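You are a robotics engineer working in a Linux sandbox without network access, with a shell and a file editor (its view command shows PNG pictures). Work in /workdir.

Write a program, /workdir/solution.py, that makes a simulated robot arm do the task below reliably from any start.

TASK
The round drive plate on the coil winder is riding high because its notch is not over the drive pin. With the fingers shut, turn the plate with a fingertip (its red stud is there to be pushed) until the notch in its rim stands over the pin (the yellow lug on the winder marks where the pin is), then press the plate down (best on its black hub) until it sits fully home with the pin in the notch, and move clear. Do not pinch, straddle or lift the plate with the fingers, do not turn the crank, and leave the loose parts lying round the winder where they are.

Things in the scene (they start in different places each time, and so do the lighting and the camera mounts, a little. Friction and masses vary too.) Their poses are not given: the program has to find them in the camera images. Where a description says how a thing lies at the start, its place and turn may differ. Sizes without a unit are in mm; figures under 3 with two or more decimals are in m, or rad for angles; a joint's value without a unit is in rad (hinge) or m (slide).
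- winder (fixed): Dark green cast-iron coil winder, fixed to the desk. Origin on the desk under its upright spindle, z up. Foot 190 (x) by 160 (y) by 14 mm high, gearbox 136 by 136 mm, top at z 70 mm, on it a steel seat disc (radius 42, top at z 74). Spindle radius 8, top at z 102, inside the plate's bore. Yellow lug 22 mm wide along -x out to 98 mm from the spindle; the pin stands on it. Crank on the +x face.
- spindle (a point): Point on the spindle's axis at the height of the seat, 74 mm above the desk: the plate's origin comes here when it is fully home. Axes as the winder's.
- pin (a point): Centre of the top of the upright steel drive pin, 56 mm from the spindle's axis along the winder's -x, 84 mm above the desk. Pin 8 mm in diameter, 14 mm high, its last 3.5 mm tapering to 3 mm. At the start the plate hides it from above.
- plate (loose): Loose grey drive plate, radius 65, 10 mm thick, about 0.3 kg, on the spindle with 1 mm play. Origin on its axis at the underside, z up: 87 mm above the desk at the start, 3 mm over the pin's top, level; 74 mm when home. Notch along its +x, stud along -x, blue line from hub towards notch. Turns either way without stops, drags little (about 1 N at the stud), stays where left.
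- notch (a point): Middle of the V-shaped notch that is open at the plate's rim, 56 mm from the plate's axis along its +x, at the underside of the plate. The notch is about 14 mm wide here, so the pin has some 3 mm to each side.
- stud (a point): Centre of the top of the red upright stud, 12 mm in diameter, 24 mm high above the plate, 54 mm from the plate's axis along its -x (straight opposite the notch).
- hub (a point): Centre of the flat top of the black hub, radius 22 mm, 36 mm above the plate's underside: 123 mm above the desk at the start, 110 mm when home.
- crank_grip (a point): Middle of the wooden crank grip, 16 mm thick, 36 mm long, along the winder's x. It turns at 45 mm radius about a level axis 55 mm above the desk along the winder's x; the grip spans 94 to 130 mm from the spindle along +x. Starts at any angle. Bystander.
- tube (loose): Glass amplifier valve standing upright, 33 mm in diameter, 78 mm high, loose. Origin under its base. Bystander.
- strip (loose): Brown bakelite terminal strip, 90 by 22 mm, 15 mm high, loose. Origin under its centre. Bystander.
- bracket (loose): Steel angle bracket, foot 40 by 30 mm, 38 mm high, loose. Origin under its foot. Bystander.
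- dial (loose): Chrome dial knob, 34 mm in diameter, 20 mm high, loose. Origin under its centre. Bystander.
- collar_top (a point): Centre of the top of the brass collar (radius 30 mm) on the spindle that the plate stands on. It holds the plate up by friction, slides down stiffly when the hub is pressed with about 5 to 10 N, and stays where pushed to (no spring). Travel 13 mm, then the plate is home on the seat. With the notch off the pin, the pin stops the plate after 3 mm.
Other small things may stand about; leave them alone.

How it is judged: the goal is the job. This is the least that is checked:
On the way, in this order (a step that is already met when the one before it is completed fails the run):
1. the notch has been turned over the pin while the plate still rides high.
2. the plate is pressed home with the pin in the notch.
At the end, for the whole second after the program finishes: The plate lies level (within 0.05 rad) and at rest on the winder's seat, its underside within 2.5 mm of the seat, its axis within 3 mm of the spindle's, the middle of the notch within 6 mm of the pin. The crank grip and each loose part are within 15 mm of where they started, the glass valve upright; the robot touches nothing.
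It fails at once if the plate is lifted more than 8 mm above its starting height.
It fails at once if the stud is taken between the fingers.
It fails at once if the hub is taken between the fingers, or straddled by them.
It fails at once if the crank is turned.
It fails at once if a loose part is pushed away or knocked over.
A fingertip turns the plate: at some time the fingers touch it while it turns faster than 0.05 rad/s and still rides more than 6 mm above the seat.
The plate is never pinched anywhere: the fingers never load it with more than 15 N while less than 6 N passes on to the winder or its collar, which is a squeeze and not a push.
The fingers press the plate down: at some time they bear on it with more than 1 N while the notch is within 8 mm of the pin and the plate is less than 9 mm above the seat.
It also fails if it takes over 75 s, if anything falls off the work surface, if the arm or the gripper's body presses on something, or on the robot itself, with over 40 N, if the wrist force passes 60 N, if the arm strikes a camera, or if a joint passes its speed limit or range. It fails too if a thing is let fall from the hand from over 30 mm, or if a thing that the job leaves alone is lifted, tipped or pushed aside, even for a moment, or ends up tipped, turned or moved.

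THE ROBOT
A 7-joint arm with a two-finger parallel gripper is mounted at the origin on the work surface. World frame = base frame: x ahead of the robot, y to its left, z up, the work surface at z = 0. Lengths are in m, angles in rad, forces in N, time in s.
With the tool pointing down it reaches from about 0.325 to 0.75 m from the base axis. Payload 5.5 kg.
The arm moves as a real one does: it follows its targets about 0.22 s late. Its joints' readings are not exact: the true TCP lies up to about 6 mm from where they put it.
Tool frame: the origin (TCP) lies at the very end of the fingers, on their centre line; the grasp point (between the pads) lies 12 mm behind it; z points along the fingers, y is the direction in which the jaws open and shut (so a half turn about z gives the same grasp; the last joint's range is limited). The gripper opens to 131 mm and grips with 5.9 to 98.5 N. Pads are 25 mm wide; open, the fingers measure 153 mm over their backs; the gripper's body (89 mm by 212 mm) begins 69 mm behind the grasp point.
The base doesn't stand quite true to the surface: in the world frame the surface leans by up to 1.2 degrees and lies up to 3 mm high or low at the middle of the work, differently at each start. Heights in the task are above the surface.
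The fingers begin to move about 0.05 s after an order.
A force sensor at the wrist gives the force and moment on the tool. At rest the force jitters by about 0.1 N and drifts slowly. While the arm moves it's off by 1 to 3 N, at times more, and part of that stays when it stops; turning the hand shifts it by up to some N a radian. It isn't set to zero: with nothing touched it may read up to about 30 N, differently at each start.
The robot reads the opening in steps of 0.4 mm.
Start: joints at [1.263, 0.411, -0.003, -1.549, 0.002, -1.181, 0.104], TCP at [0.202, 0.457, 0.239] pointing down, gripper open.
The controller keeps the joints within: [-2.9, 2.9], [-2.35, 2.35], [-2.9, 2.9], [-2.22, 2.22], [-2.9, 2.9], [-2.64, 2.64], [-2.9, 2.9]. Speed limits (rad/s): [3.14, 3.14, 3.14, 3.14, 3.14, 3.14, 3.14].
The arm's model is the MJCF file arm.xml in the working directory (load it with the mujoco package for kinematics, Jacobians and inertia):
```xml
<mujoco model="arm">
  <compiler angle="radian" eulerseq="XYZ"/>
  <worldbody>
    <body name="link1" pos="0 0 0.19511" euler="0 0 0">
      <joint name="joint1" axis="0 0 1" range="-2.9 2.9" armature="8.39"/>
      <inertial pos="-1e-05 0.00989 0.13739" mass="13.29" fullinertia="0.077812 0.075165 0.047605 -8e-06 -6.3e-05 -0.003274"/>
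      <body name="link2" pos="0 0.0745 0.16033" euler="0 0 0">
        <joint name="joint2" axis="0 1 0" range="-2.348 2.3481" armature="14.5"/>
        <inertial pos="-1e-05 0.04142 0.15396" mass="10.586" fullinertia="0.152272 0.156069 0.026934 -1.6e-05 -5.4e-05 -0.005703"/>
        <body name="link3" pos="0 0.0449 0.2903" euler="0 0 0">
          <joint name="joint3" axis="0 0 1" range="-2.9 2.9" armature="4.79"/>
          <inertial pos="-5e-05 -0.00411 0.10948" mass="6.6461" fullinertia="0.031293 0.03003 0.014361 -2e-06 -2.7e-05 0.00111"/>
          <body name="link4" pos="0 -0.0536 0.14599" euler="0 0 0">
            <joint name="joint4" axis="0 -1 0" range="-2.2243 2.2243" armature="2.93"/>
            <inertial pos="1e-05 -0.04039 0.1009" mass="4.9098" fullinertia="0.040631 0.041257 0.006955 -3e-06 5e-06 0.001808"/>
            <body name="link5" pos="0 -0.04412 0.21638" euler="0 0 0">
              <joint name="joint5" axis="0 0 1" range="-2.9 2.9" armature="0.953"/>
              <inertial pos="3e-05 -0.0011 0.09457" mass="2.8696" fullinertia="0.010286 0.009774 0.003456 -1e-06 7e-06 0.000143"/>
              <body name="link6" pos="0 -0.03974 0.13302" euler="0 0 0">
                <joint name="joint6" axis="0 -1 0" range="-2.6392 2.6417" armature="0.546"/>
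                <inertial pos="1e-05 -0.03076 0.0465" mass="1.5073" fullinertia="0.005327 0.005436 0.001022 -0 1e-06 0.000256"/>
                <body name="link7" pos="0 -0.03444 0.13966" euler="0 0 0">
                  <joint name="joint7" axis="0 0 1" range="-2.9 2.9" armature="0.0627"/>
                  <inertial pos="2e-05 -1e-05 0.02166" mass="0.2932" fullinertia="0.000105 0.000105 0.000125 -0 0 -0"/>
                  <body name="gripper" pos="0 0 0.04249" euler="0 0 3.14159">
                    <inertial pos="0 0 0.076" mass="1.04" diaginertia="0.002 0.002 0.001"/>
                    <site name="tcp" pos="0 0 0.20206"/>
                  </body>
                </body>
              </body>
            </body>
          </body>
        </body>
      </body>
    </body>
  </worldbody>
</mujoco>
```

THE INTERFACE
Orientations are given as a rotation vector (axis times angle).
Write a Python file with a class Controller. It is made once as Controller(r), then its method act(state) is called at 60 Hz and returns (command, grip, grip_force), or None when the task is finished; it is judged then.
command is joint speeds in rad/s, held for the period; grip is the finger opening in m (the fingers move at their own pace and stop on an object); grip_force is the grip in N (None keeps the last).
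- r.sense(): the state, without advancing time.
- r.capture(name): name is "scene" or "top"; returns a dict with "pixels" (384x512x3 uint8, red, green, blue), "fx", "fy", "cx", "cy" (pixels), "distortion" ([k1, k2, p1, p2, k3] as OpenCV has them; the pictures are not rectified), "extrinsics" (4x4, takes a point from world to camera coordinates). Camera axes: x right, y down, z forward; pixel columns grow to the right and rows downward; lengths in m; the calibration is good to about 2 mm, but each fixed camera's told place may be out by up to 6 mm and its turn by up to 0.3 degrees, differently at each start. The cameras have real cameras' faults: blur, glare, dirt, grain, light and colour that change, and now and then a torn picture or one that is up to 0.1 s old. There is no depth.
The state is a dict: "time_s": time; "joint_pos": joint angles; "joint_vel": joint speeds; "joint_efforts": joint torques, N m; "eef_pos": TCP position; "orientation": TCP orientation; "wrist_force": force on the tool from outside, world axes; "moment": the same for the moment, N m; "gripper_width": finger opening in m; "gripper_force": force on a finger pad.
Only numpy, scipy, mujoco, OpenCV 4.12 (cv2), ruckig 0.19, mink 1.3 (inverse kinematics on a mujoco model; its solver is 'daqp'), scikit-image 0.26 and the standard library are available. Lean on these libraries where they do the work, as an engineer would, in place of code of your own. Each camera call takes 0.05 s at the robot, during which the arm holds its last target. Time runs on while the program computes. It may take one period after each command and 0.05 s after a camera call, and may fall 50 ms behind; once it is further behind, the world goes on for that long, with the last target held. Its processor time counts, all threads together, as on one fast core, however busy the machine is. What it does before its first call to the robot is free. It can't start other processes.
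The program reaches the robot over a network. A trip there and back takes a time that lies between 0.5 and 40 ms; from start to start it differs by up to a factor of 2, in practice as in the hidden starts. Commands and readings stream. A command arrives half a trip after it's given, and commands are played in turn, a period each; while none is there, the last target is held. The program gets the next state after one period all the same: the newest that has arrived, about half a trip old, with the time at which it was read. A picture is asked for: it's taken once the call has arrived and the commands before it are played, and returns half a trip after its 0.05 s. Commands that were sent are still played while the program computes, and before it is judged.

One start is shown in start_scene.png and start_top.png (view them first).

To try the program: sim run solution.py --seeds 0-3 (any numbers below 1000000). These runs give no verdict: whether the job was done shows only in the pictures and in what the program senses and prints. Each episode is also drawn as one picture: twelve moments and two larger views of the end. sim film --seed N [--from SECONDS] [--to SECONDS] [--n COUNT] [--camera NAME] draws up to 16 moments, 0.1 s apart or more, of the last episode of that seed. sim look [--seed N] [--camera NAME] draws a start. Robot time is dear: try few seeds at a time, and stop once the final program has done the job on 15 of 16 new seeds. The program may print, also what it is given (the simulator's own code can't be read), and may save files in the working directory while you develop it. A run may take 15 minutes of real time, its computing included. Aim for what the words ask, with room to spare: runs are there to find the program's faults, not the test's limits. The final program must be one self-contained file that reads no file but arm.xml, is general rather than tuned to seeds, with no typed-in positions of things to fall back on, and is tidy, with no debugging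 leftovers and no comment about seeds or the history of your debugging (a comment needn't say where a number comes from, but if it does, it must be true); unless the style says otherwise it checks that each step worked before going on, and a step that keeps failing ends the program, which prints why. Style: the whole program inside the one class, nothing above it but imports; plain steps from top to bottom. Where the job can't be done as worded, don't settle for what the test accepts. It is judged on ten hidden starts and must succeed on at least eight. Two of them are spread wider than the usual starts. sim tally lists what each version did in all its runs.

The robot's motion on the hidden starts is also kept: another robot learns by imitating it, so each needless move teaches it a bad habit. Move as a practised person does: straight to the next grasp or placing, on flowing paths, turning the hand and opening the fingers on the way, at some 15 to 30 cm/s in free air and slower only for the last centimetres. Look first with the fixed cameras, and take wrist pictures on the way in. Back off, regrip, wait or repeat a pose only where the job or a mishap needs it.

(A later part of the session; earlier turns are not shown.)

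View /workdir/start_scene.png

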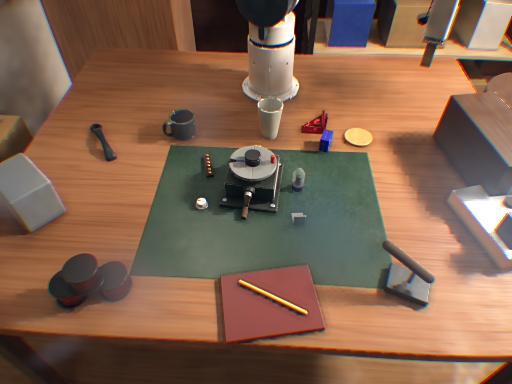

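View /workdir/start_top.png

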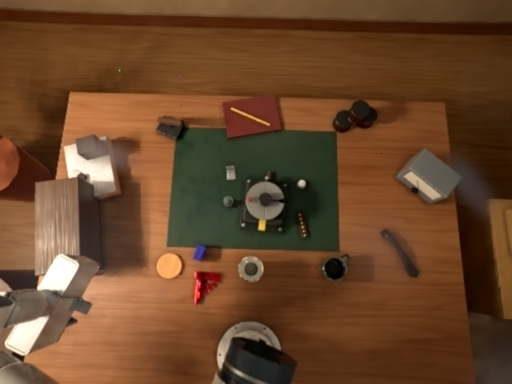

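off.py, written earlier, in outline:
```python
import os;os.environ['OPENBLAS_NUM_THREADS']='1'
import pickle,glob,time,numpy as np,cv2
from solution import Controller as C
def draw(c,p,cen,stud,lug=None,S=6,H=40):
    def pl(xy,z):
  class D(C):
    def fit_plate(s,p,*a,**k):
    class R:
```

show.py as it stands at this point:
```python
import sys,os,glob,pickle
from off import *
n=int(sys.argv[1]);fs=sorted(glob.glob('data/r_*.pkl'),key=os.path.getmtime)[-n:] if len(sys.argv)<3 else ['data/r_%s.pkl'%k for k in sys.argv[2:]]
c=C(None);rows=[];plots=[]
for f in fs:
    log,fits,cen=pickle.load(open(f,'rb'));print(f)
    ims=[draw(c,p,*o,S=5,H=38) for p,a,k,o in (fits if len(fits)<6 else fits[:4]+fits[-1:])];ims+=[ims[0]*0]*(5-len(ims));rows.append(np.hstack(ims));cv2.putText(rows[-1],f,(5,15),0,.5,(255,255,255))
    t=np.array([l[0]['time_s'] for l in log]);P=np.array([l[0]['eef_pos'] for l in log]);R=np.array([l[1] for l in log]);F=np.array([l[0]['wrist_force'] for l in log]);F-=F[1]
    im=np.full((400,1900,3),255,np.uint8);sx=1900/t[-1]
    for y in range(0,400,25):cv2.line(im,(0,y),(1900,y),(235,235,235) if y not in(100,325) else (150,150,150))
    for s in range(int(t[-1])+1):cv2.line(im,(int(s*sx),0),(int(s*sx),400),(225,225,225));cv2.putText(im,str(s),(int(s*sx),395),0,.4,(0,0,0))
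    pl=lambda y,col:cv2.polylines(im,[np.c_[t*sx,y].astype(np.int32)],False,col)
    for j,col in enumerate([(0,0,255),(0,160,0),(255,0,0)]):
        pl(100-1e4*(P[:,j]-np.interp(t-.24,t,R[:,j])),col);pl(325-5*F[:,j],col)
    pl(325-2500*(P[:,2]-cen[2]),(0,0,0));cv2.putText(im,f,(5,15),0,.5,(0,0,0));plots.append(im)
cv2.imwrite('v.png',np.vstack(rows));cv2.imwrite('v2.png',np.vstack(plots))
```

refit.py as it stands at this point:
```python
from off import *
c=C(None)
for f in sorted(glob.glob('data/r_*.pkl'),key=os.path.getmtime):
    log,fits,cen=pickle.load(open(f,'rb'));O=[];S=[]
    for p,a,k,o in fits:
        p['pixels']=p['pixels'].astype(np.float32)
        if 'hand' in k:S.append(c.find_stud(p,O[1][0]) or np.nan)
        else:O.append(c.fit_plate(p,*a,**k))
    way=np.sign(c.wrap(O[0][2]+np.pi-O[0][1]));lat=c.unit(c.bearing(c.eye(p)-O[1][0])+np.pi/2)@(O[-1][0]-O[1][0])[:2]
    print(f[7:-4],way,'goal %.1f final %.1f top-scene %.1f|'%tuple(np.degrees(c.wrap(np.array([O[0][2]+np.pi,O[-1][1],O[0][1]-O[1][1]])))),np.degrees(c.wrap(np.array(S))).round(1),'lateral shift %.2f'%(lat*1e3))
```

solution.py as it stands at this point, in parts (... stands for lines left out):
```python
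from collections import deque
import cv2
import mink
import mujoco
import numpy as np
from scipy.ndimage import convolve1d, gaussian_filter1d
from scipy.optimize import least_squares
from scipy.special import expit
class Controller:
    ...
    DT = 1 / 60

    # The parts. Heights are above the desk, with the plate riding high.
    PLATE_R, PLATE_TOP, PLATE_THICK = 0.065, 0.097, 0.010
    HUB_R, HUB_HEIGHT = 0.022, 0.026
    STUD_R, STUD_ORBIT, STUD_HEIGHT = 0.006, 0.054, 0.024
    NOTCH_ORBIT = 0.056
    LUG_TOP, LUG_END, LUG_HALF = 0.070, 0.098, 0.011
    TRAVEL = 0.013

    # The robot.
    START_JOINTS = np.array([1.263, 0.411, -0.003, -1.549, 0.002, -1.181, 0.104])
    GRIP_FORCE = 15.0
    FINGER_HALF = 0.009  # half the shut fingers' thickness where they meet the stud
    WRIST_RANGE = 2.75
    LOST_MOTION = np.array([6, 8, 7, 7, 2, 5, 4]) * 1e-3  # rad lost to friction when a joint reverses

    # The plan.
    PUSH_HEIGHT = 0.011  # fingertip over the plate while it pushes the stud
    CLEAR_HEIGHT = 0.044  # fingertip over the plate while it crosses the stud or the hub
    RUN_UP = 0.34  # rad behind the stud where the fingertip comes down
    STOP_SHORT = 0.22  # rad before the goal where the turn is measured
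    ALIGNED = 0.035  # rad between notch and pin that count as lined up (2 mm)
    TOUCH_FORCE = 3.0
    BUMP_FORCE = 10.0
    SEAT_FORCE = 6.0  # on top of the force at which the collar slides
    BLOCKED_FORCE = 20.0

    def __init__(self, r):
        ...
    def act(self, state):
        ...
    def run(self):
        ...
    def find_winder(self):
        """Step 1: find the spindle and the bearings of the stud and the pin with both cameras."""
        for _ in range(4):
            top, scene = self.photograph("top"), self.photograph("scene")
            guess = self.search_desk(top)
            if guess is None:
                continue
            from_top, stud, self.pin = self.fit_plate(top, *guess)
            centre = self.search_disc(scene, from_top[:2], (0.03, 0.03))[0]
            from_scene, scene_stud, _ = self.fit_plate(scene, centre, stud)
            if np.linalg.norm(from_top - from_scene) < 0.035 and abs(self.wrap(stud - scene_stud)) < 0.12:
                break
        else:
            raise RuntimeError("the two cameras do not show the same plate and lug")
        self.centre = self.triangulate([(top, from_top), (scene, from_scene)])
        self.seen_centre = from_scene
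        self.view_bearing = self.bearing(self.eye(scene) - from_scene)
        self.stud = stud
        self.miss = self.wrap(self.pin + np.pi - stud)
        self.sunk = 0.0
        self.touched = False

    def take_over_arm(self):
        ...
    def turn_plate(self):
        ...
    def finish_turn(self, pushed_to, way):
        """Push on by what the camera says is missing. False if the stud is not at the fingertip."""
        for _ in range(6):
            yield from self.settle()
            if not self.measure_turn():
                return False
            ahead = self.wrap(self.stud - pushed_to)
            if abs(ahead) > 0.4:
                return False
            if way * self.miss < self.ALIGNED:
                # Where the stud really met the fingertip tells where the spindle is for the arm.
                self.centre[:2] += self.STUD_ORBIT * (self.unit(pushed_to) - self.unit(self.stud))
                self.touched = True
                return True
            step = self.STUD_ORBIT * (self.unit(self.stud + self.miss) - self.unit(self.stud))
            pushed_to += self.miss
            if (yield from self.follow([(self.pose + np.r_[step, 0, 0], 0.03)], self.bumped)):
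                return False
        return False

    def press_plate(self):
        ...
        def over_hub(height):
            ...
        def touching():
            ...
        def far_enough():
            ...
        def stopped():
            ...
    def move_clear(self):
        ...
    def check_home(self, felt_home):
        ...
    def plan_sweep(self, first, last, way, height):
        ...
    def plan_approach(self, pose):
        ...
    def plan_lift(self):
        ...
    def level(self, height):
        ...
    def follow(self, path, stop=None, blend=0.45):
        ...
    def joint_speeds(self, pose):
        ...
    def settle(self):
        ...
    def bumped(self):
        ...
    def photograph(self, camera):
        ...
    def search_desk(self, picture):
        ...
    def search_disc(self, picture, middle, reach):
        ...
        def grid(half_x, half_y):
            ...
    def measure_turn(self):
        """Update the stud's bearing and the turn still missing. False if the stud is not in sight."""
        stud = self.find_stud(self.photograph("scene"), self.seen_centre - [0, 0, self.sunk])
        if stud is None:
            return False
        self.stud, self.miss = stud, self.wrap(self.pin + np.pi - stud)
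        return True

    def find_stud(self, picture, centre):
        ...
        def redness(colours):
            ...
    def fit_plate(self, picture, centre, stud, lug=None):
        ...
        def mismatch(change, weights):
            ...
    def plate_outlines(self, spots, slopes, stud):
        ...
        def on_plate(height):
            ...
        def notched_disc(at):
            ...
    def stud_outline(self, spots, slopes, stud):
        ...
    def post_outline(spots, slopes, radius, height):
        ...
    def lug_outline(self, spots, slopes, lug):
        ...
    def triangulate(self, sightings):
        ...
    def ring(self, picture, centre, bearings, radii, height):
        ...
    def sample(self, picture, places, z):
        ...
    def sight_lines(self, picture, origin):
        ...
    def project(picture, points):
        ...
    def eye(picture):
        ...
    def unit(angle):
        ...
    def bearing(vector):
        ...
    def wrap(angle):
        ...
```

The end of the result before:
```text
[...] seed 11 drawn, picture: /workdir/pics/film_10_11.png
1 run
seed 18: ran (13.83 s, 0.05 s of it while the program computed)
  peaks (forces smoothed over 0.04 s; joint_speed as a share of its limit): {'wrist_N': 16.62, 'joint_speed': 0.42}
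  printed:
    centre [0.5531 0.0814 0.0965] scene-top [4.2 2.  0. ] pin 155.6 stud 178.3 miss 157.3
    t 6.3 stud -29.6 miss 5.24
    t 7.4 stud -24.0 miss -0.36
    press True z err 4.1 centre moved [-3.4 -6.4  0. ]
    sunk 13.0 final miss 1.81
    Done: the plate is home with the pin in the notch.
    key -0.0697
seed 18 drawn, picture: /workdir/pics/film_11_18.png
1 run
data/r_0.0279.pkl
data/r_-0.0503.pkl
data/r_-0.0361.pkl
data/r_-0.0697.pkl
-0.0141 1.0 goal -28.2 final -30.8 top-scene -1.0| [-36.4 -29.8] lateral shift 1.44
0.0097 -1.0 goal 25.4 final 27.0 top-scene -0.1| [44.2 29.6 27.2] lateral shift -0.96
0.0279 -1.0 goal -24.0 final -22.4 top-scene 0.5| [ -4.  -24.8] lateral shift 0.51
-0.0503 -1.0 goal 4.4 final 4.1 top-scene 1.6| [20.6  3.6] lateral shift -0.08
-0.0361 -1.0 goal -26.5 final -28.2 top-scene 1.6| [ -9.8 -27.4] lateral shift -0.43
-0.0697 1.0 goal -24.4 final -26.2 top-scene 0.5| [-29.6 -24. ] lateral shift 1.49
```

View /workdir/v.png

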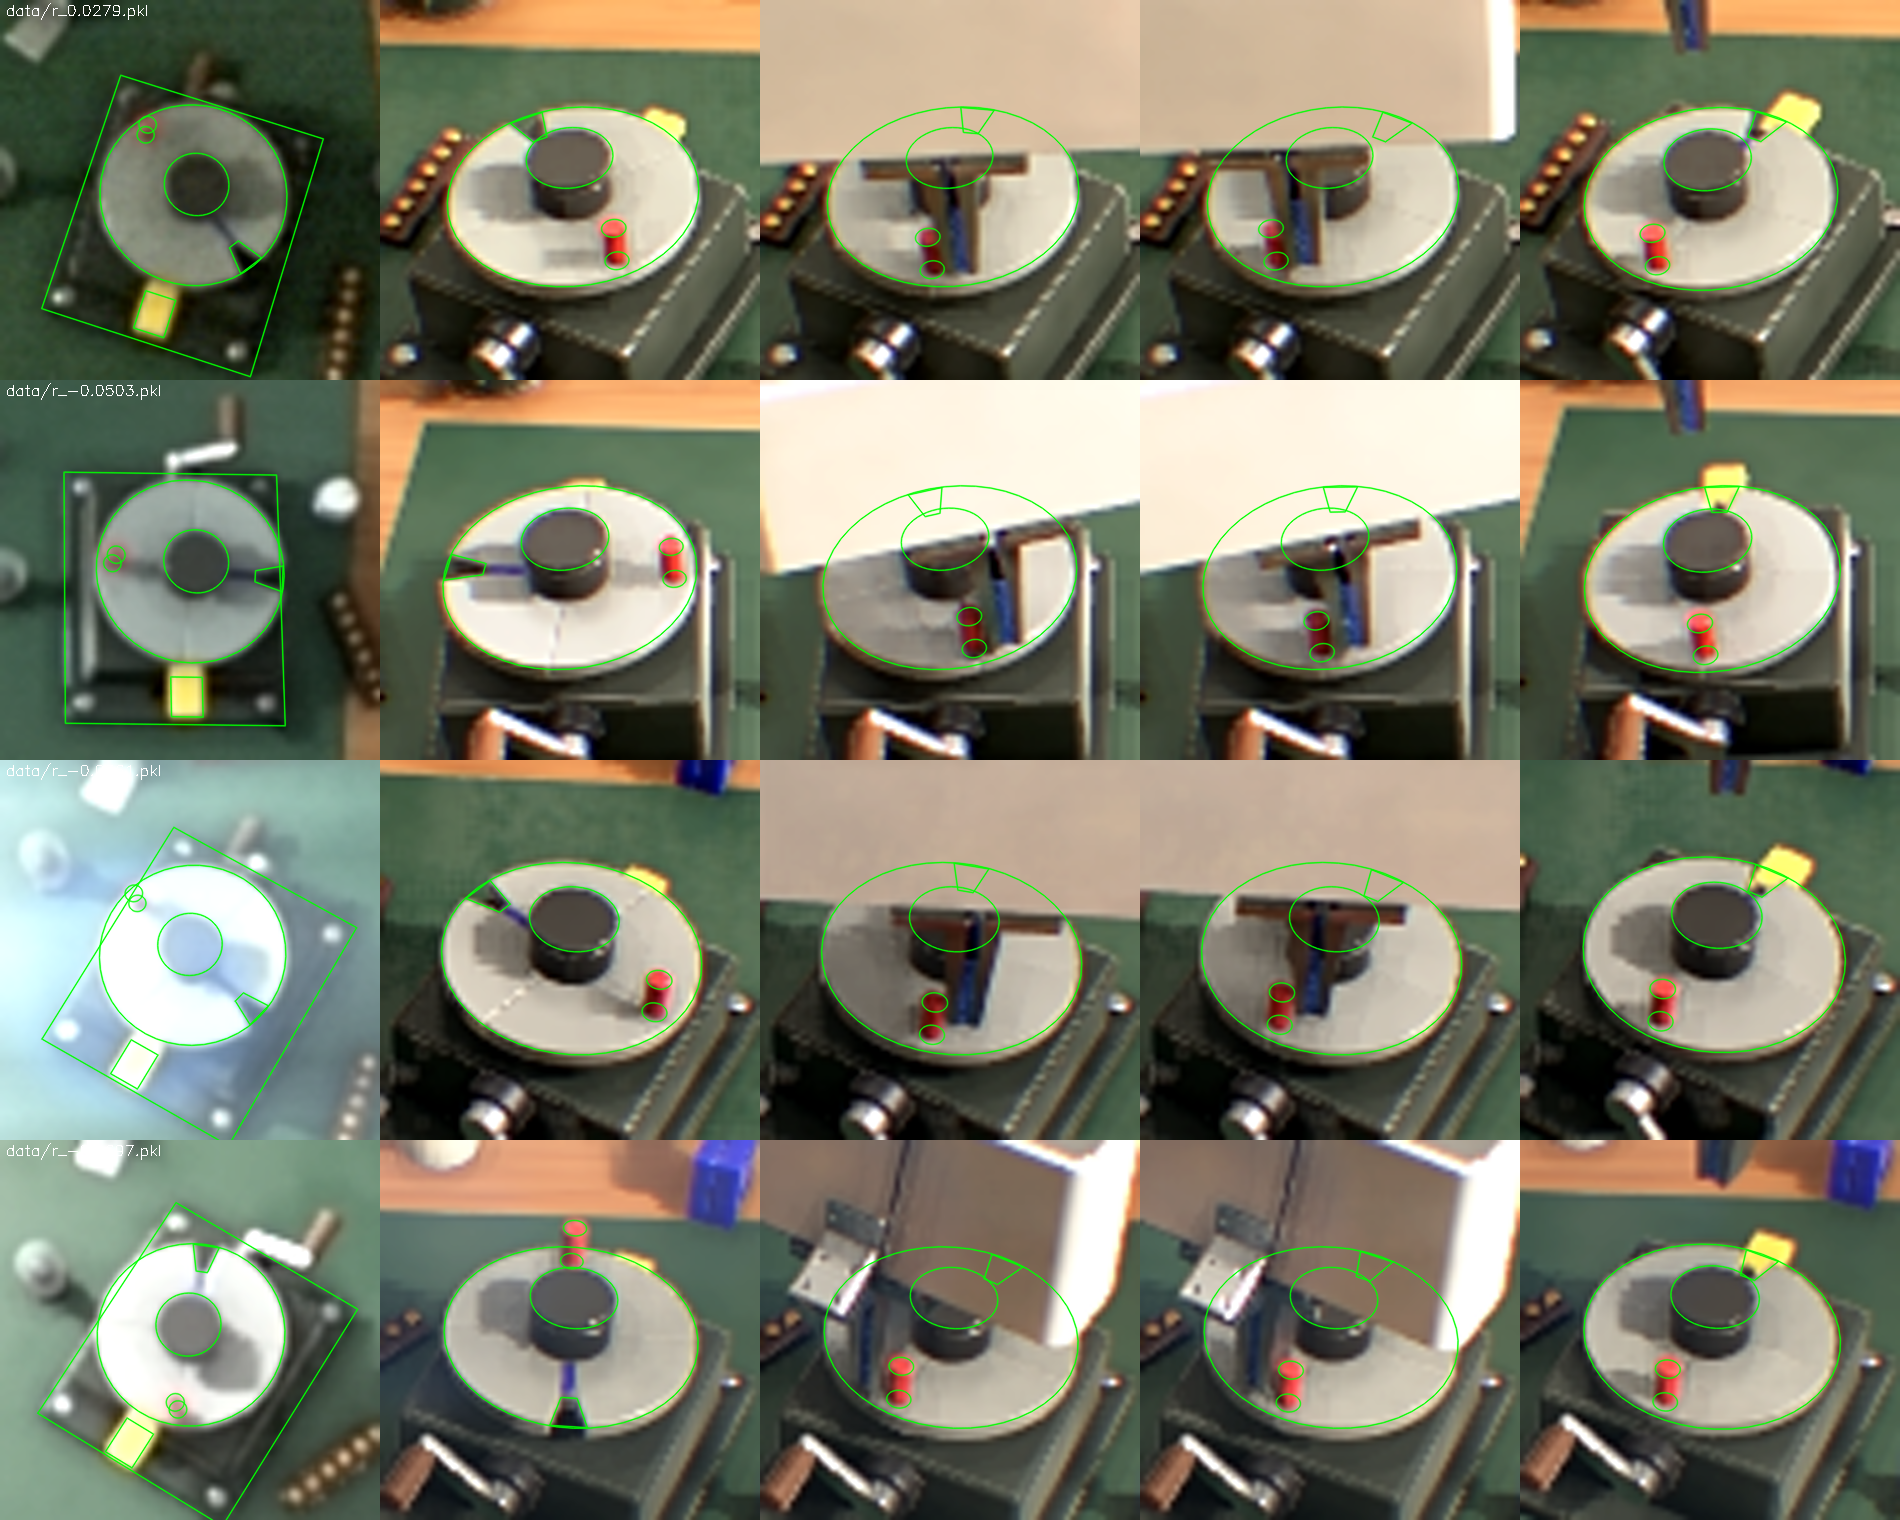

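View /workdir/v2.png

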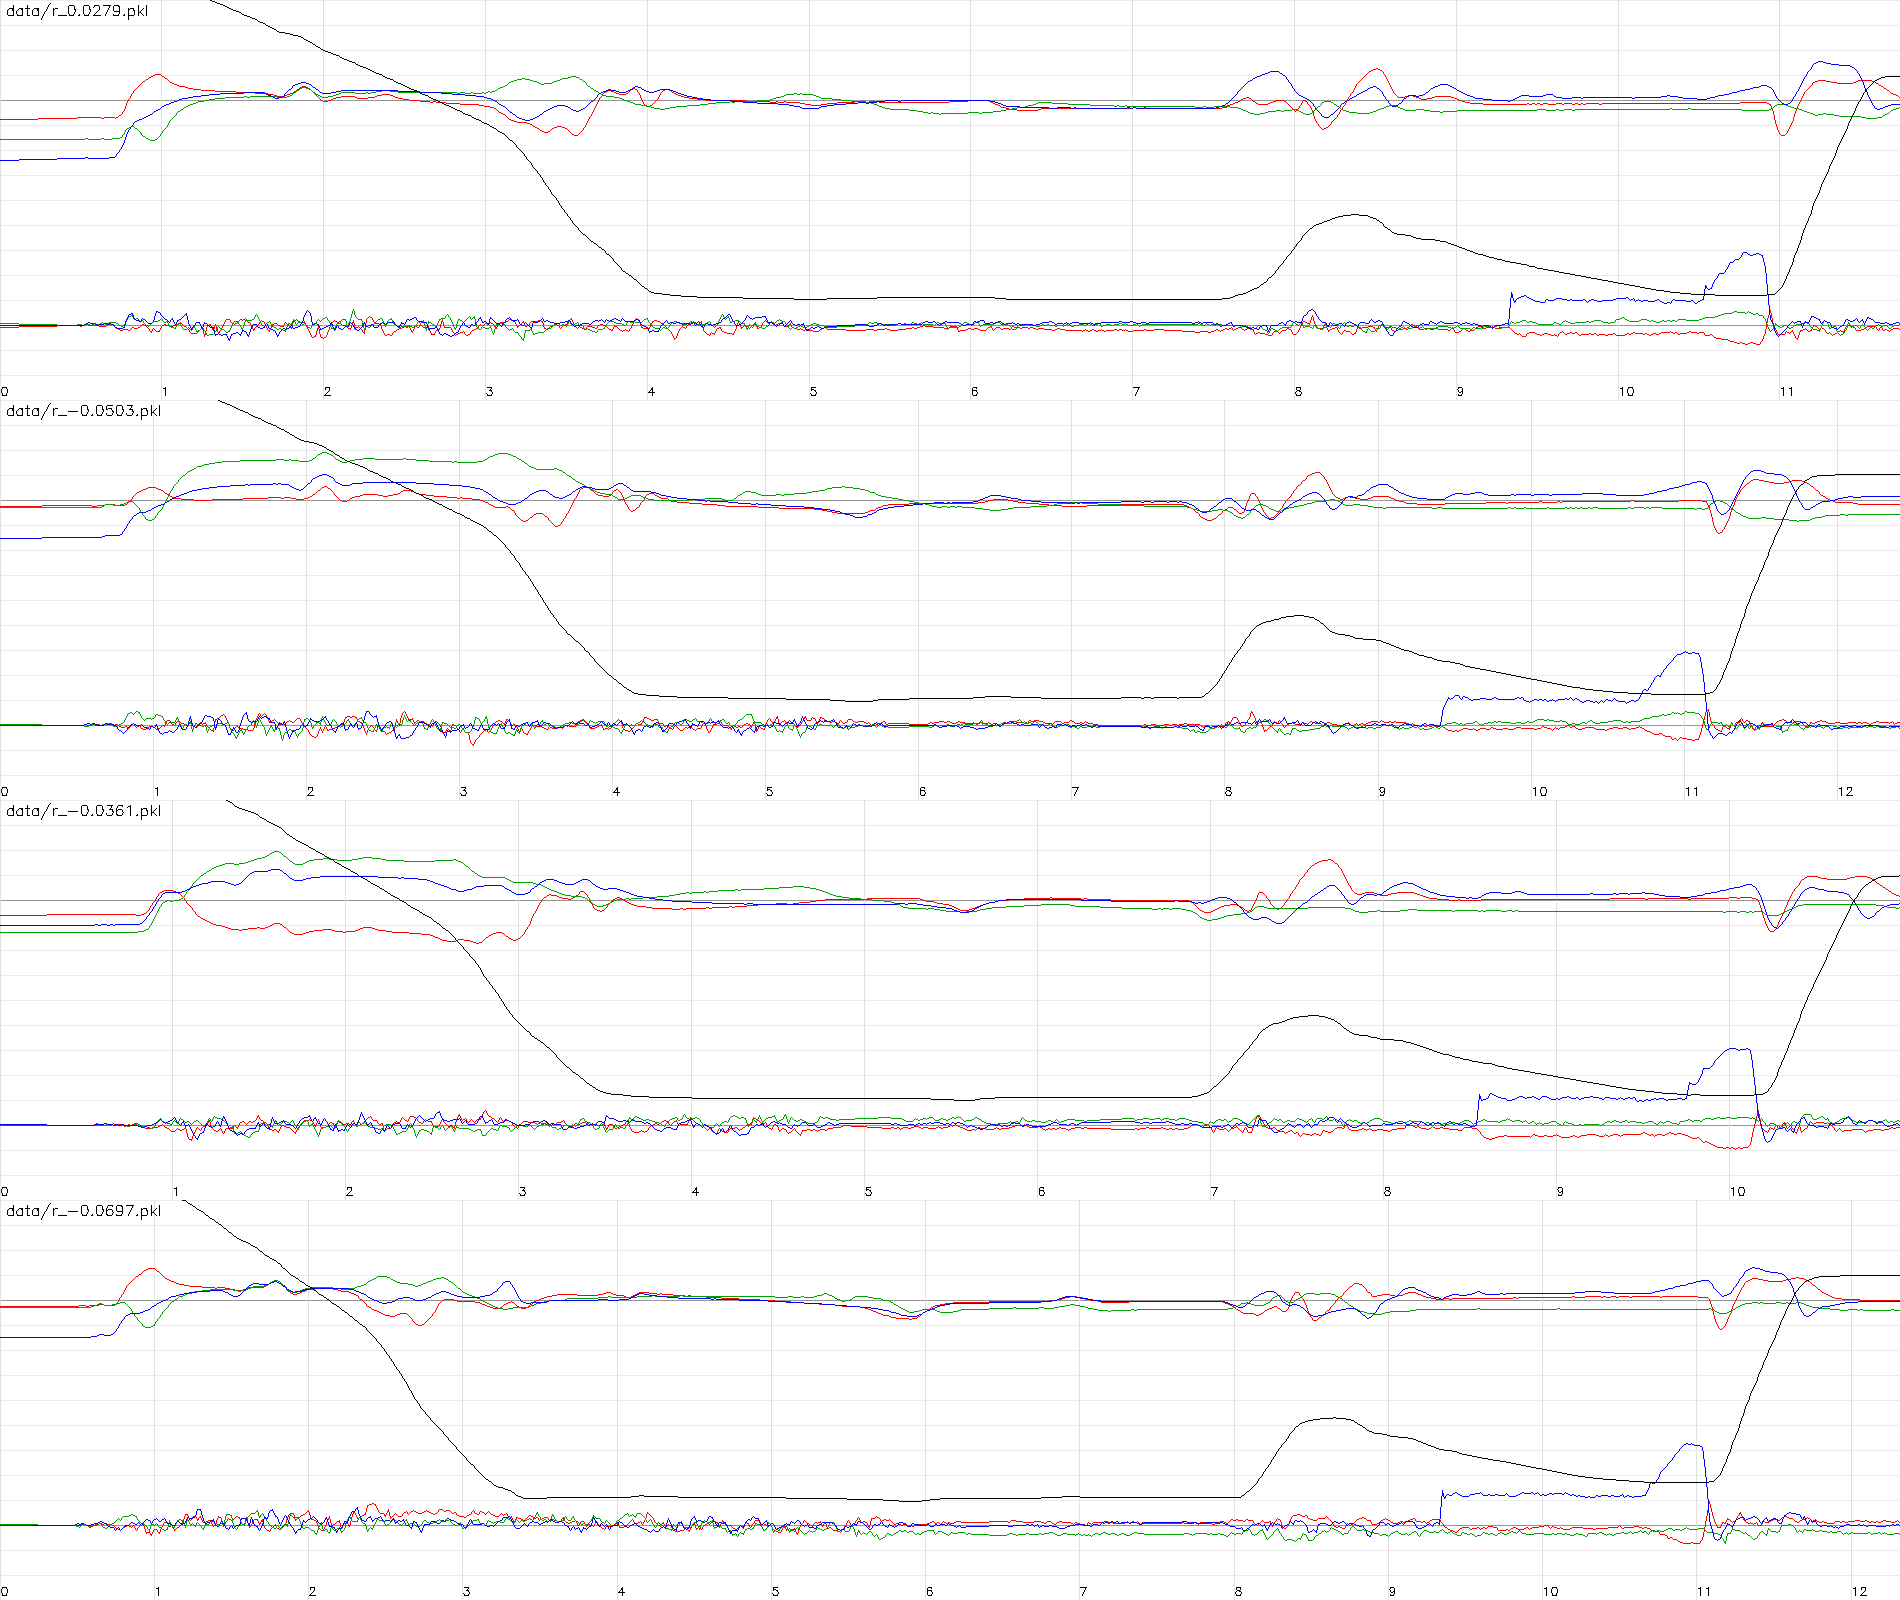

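```bash
cd /workdir; python3 - <<'E'
s=open('solution.py').read()
def rep(a,b):
    global s
    assert s.count(a)==1,a
    s=s.replace(a,b)
rep("    TRAVEL = 0.013\n","    TRAVEL = 0.013\n    PLAY_LAG = 0.02  # rad by which the notch trails the pushed stud as the plate slides in its play\n")
rep("STOP_SHORT = 0.22","STOP_SHORT = 0.24")
rep("self.stud, self.miss = stud, self.wrap(self.pin + np.pi - stud)","self.stud, self.miss = stud, self.wrap(self.pin + np.pi - stud) + self.pushed_way * self.PLAY_LAG")
rep("        self.touched = False\n","        self.pushed_way = 0.0\n        self.touched = False\n")
rep("        for _ in range(6):\n","        self.pushed_way = way\n        for _ in range(6):\n")
open('solution.py','w').write(s)
E
cat > tail2.txt <<'E'
    def run(s):
        yield from super().run()
        yield from s.follow([(np.r_[.36,.36,.25,s.pose[3]+.5],.3)])
        yield from s.settle()
        p=s.photograph('top'); pickle.dump(p,open('data/t_%.4f.pkl'%p['extrinsics'][0][3],'wb'))
E
cat > truth.py <<'E'
from off import *
from scipy.optimize import least_squares
c=C(None);ims=[]
for f in sorted(glob.glob('data/t_*.pkl'),key=os.path.getmtime):
    p=pickle.load(open(f,'rb'));log,fits,cen=pickle.load(open(f.replace('t_','r_'),'rb'))
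    c0,s0,pin=fits[0][3];way=np.sign(c.wrap(pin+np.pi-s0))
    c.PLATE_TOP=.084;c1,s1,l1=c.fit_plate(p,c0-[0,0,.013],pin+np.pi,pin);c.PLATE_TOP=.097
    t=c.unit(pin-np.pi/2)
    print(f[7:-4],way,'slide along push %.2f'%(way*1e3*t@(c1-c0)[:2]),'notch short by (mm) %.2f'%(way*1e3*t@((c1-c0)[:2]-.056*c.unit(s1))),'angle top %.1f scene %.1f'%tuple(np.degrees(c.wrap(np.array([s1,fits[-1][3][1]])-pin-np.pi))))
    g=np.mgrid[110:-70:-.3,45:-45:-.3]*1e-3;P=c0[:2]+g[0][...,None]*c.unit(pin)+g[1][...,None]*c.unit(pin+np.pi/2)
    im=cv2.remap(p['pixels'],c.project(p,np.insert(P,2,.082,axis=-1)).astype(np.float32),None,cv2.INTER_CUBIC).clip(0,255)[...,::-1].astype(np.uint8).copy();cv2.circle(im,(150,180),13,(0,255,0));ims.append(im)
cv2.imwrite('v2.png',np.hstack(ims[-6:]))
E
cat solution.py tail.txt tail2.txt > dev.py; sim run dev.py --seeds 30-35 | grep -v drawn; python3 show.py 6 >/dev/null; python3 truth.py; python3 refit.py | tail -6
```

View /workdir/v.png

View /workdir/v2.png

```text
seed 30: ran (15.62 s, 0.07 s of it while the program computed)
  peaks (forces smoothed over 0.04 s; joint_speed as a share of its limit): {'wrist_N': 17.58, 'joint_speed': 0.38}
  printed:
    centre [ 0.4701 -0.0563  0.0958] scene-top [10.4  4.3  0. ] pin 185.5 stud 76.2 miss -70.7
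    t 5.0 stud 25.2 miss -19.74
    t 6.5 stud 3.8 miss 1.66
    press True z err 0.7 centre moved [ 0.1 -5.2  0. ]
    sunk 13.0 final miss 1.27
    Done: the plate is home with the pin in the notch.
    key -0.0249
seed 31: ran (16.02 s, 0.05 s of it while the program computed)
  peaks (forces smoothed over 0.04 s; joint_speed as a share of its limit): {'wrist_N': 15.27, 'joint_speed': 0.38}
  printed:
    centre [ 0.5062 -0.0581  0.0983] scene-top [-11.1  -3.9   0. ] pin 178.1 stud 88.0 miss -89.8
    t 5.4 stud 15.8 miss -17.66
    t 6.8 stud -3.4 miss 1.54
    press True z err -0.1 centre moved [-0.3 -3.3  0. ]
    sunk 12.2 final miss 0.69
    Done: the plate is home with the pin in the notch.
    key 0.0251
seed 32: ran (15.77 s, 0.06 s of it while the program computed)
  peaks (forces smoothed over 0.04 s; joint_speed as a share of its limit): {'wrist_N': 16.57, 'joint_speed': 0.44}
  printed:
    centre [0.4797 0.0438 0.0979] scene-top [-7.5 -9.4  0. ] pin 169.5 stud 218.8 miss 130.8
    t 6.4 stud -16.8 miss 6.34
    t 7.5 stud -9.0 miss -1.46
    press True z err 1.1 centre moved [-1.6 -7.1  0. ]
    sunk 12.4 final miss 1.15
    Done: the plate is home with the pin in the notch.
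    key 0.0011
seed 33: ran (17.29 s, 0.05 s of it while the program computed)
  peaks (forces smoothed over 0.04 s; joint_speed as a share of its limit): {'wrist_N': 16.32, 'joint_speed': 0.43}
  printed:
    centre [ 0.4853 -0.043   0.0971] scene-top [-0.6  0.5  0. ] pin 165.7 stud 178.4 miss 167.2
    t 6.7 stud -25.0 miss 10.66
    t 7.9 stud -13.2 miss -1.14
    press True z err 1.4 centre moved [-0.7 -2.8  0. ]
    sunk 12.4 final miss 0.21
    Done: the plate is home with the pin in the notch.
    key -0.0180
seed 34: ran (15.98 s)
  peaks (forces smoothed over 0.04 s; joint_speed as a share of its limit): {'wrist_N': 15.33, 'joint_speed': 0.34}
  printed:
    centre [0.5844 0.1063 0.0965] scene-top [4.5 2.3 0. ] pin 188.5 stud 300.1 miss 68.3
    t 5.0 stud -3.6 miss 12.05
    t 6.7 stud 9.4 miss -0.95
    press True z err -0.4 centre moved [ 0.2 -1.4  0. ]
    sunk 11.7 final miss 1.27
    Done: the plate is home with the pin in the notch.
    key -0.0021
seed 35: ran (16.65 s)
  peaks (forces smoothed over 0.04 s; joint_speed as a share of its limit): {'wrist_N': 16.08, 'joint_speed': 0.32}
  printed:
    centre [ 0.5825 -0.0983  0.097 ] scene-top [ 0.3 -5.4  0. ] pin 205.4 stud 319.3 miss 66.0
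    t 5.7 stud 13.6 miss 11.77
    t 7.0 stud 26.6 miss -1.23
    press True z err 1.2 centre moved [ 0.8 -1.8  0. ]
    sunk 13.0 final miss 0.44
    Done: the plate is home with the pin in the notch.
    key -0.0200
6 run
-0.0249 -1.0 slide along push 1.16 notch short by (mm) 1.08 angle top -0.1 scene -1.3
0.0011 1.0 slide along push 0.52 notch short by (mm) 2.92 angle top -2.5 scene -1.2
0.0251 -1.0 slide along push 1.03 notch short by (mm) -0.43 angle top -1.5 scene -0.7
-0.0180 1.0 slide along push 1.11 notch short by (mm) 0.72 angle top 0.4 scene -0.2
-0.0021 1.0 slide along push 0.78 notch short by (mm) 1.23 angle top -0.5 scene -1.3
-0.0200 1.0 slide along push 0.87 notch short by (mm) 0.67 angle top 0.2 scene -0.4
-0.0249 -1.0 goal 5.5 final 4.2 top-scene 2.0| [25.2  3.8] lateral shift -0.73
0.0011 1.0 goal -10.5 final -11.6 top-scene -0.0| [-16.8  -9. ] lateral shift 1.37
0.0251 -1.0 goal -1.9 final -2.6 top-scene 0.6| [15.8 -3.4] lateral shift -0.41
-0.0180 1.0 goal -14.3 final -14.5 top-scene 0.0| [-25.  -13.2] lateral shift 1.36
-0.0021 1.0 goal 8.5 final 7.2 top-scene -1.5| [-3.6  9.4] lateral shift 0.64
-0.0200 1.0 goal 25.4 final 24.9 top-scene -0.7| [13.6 26.6] lateral shift 1.19
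```

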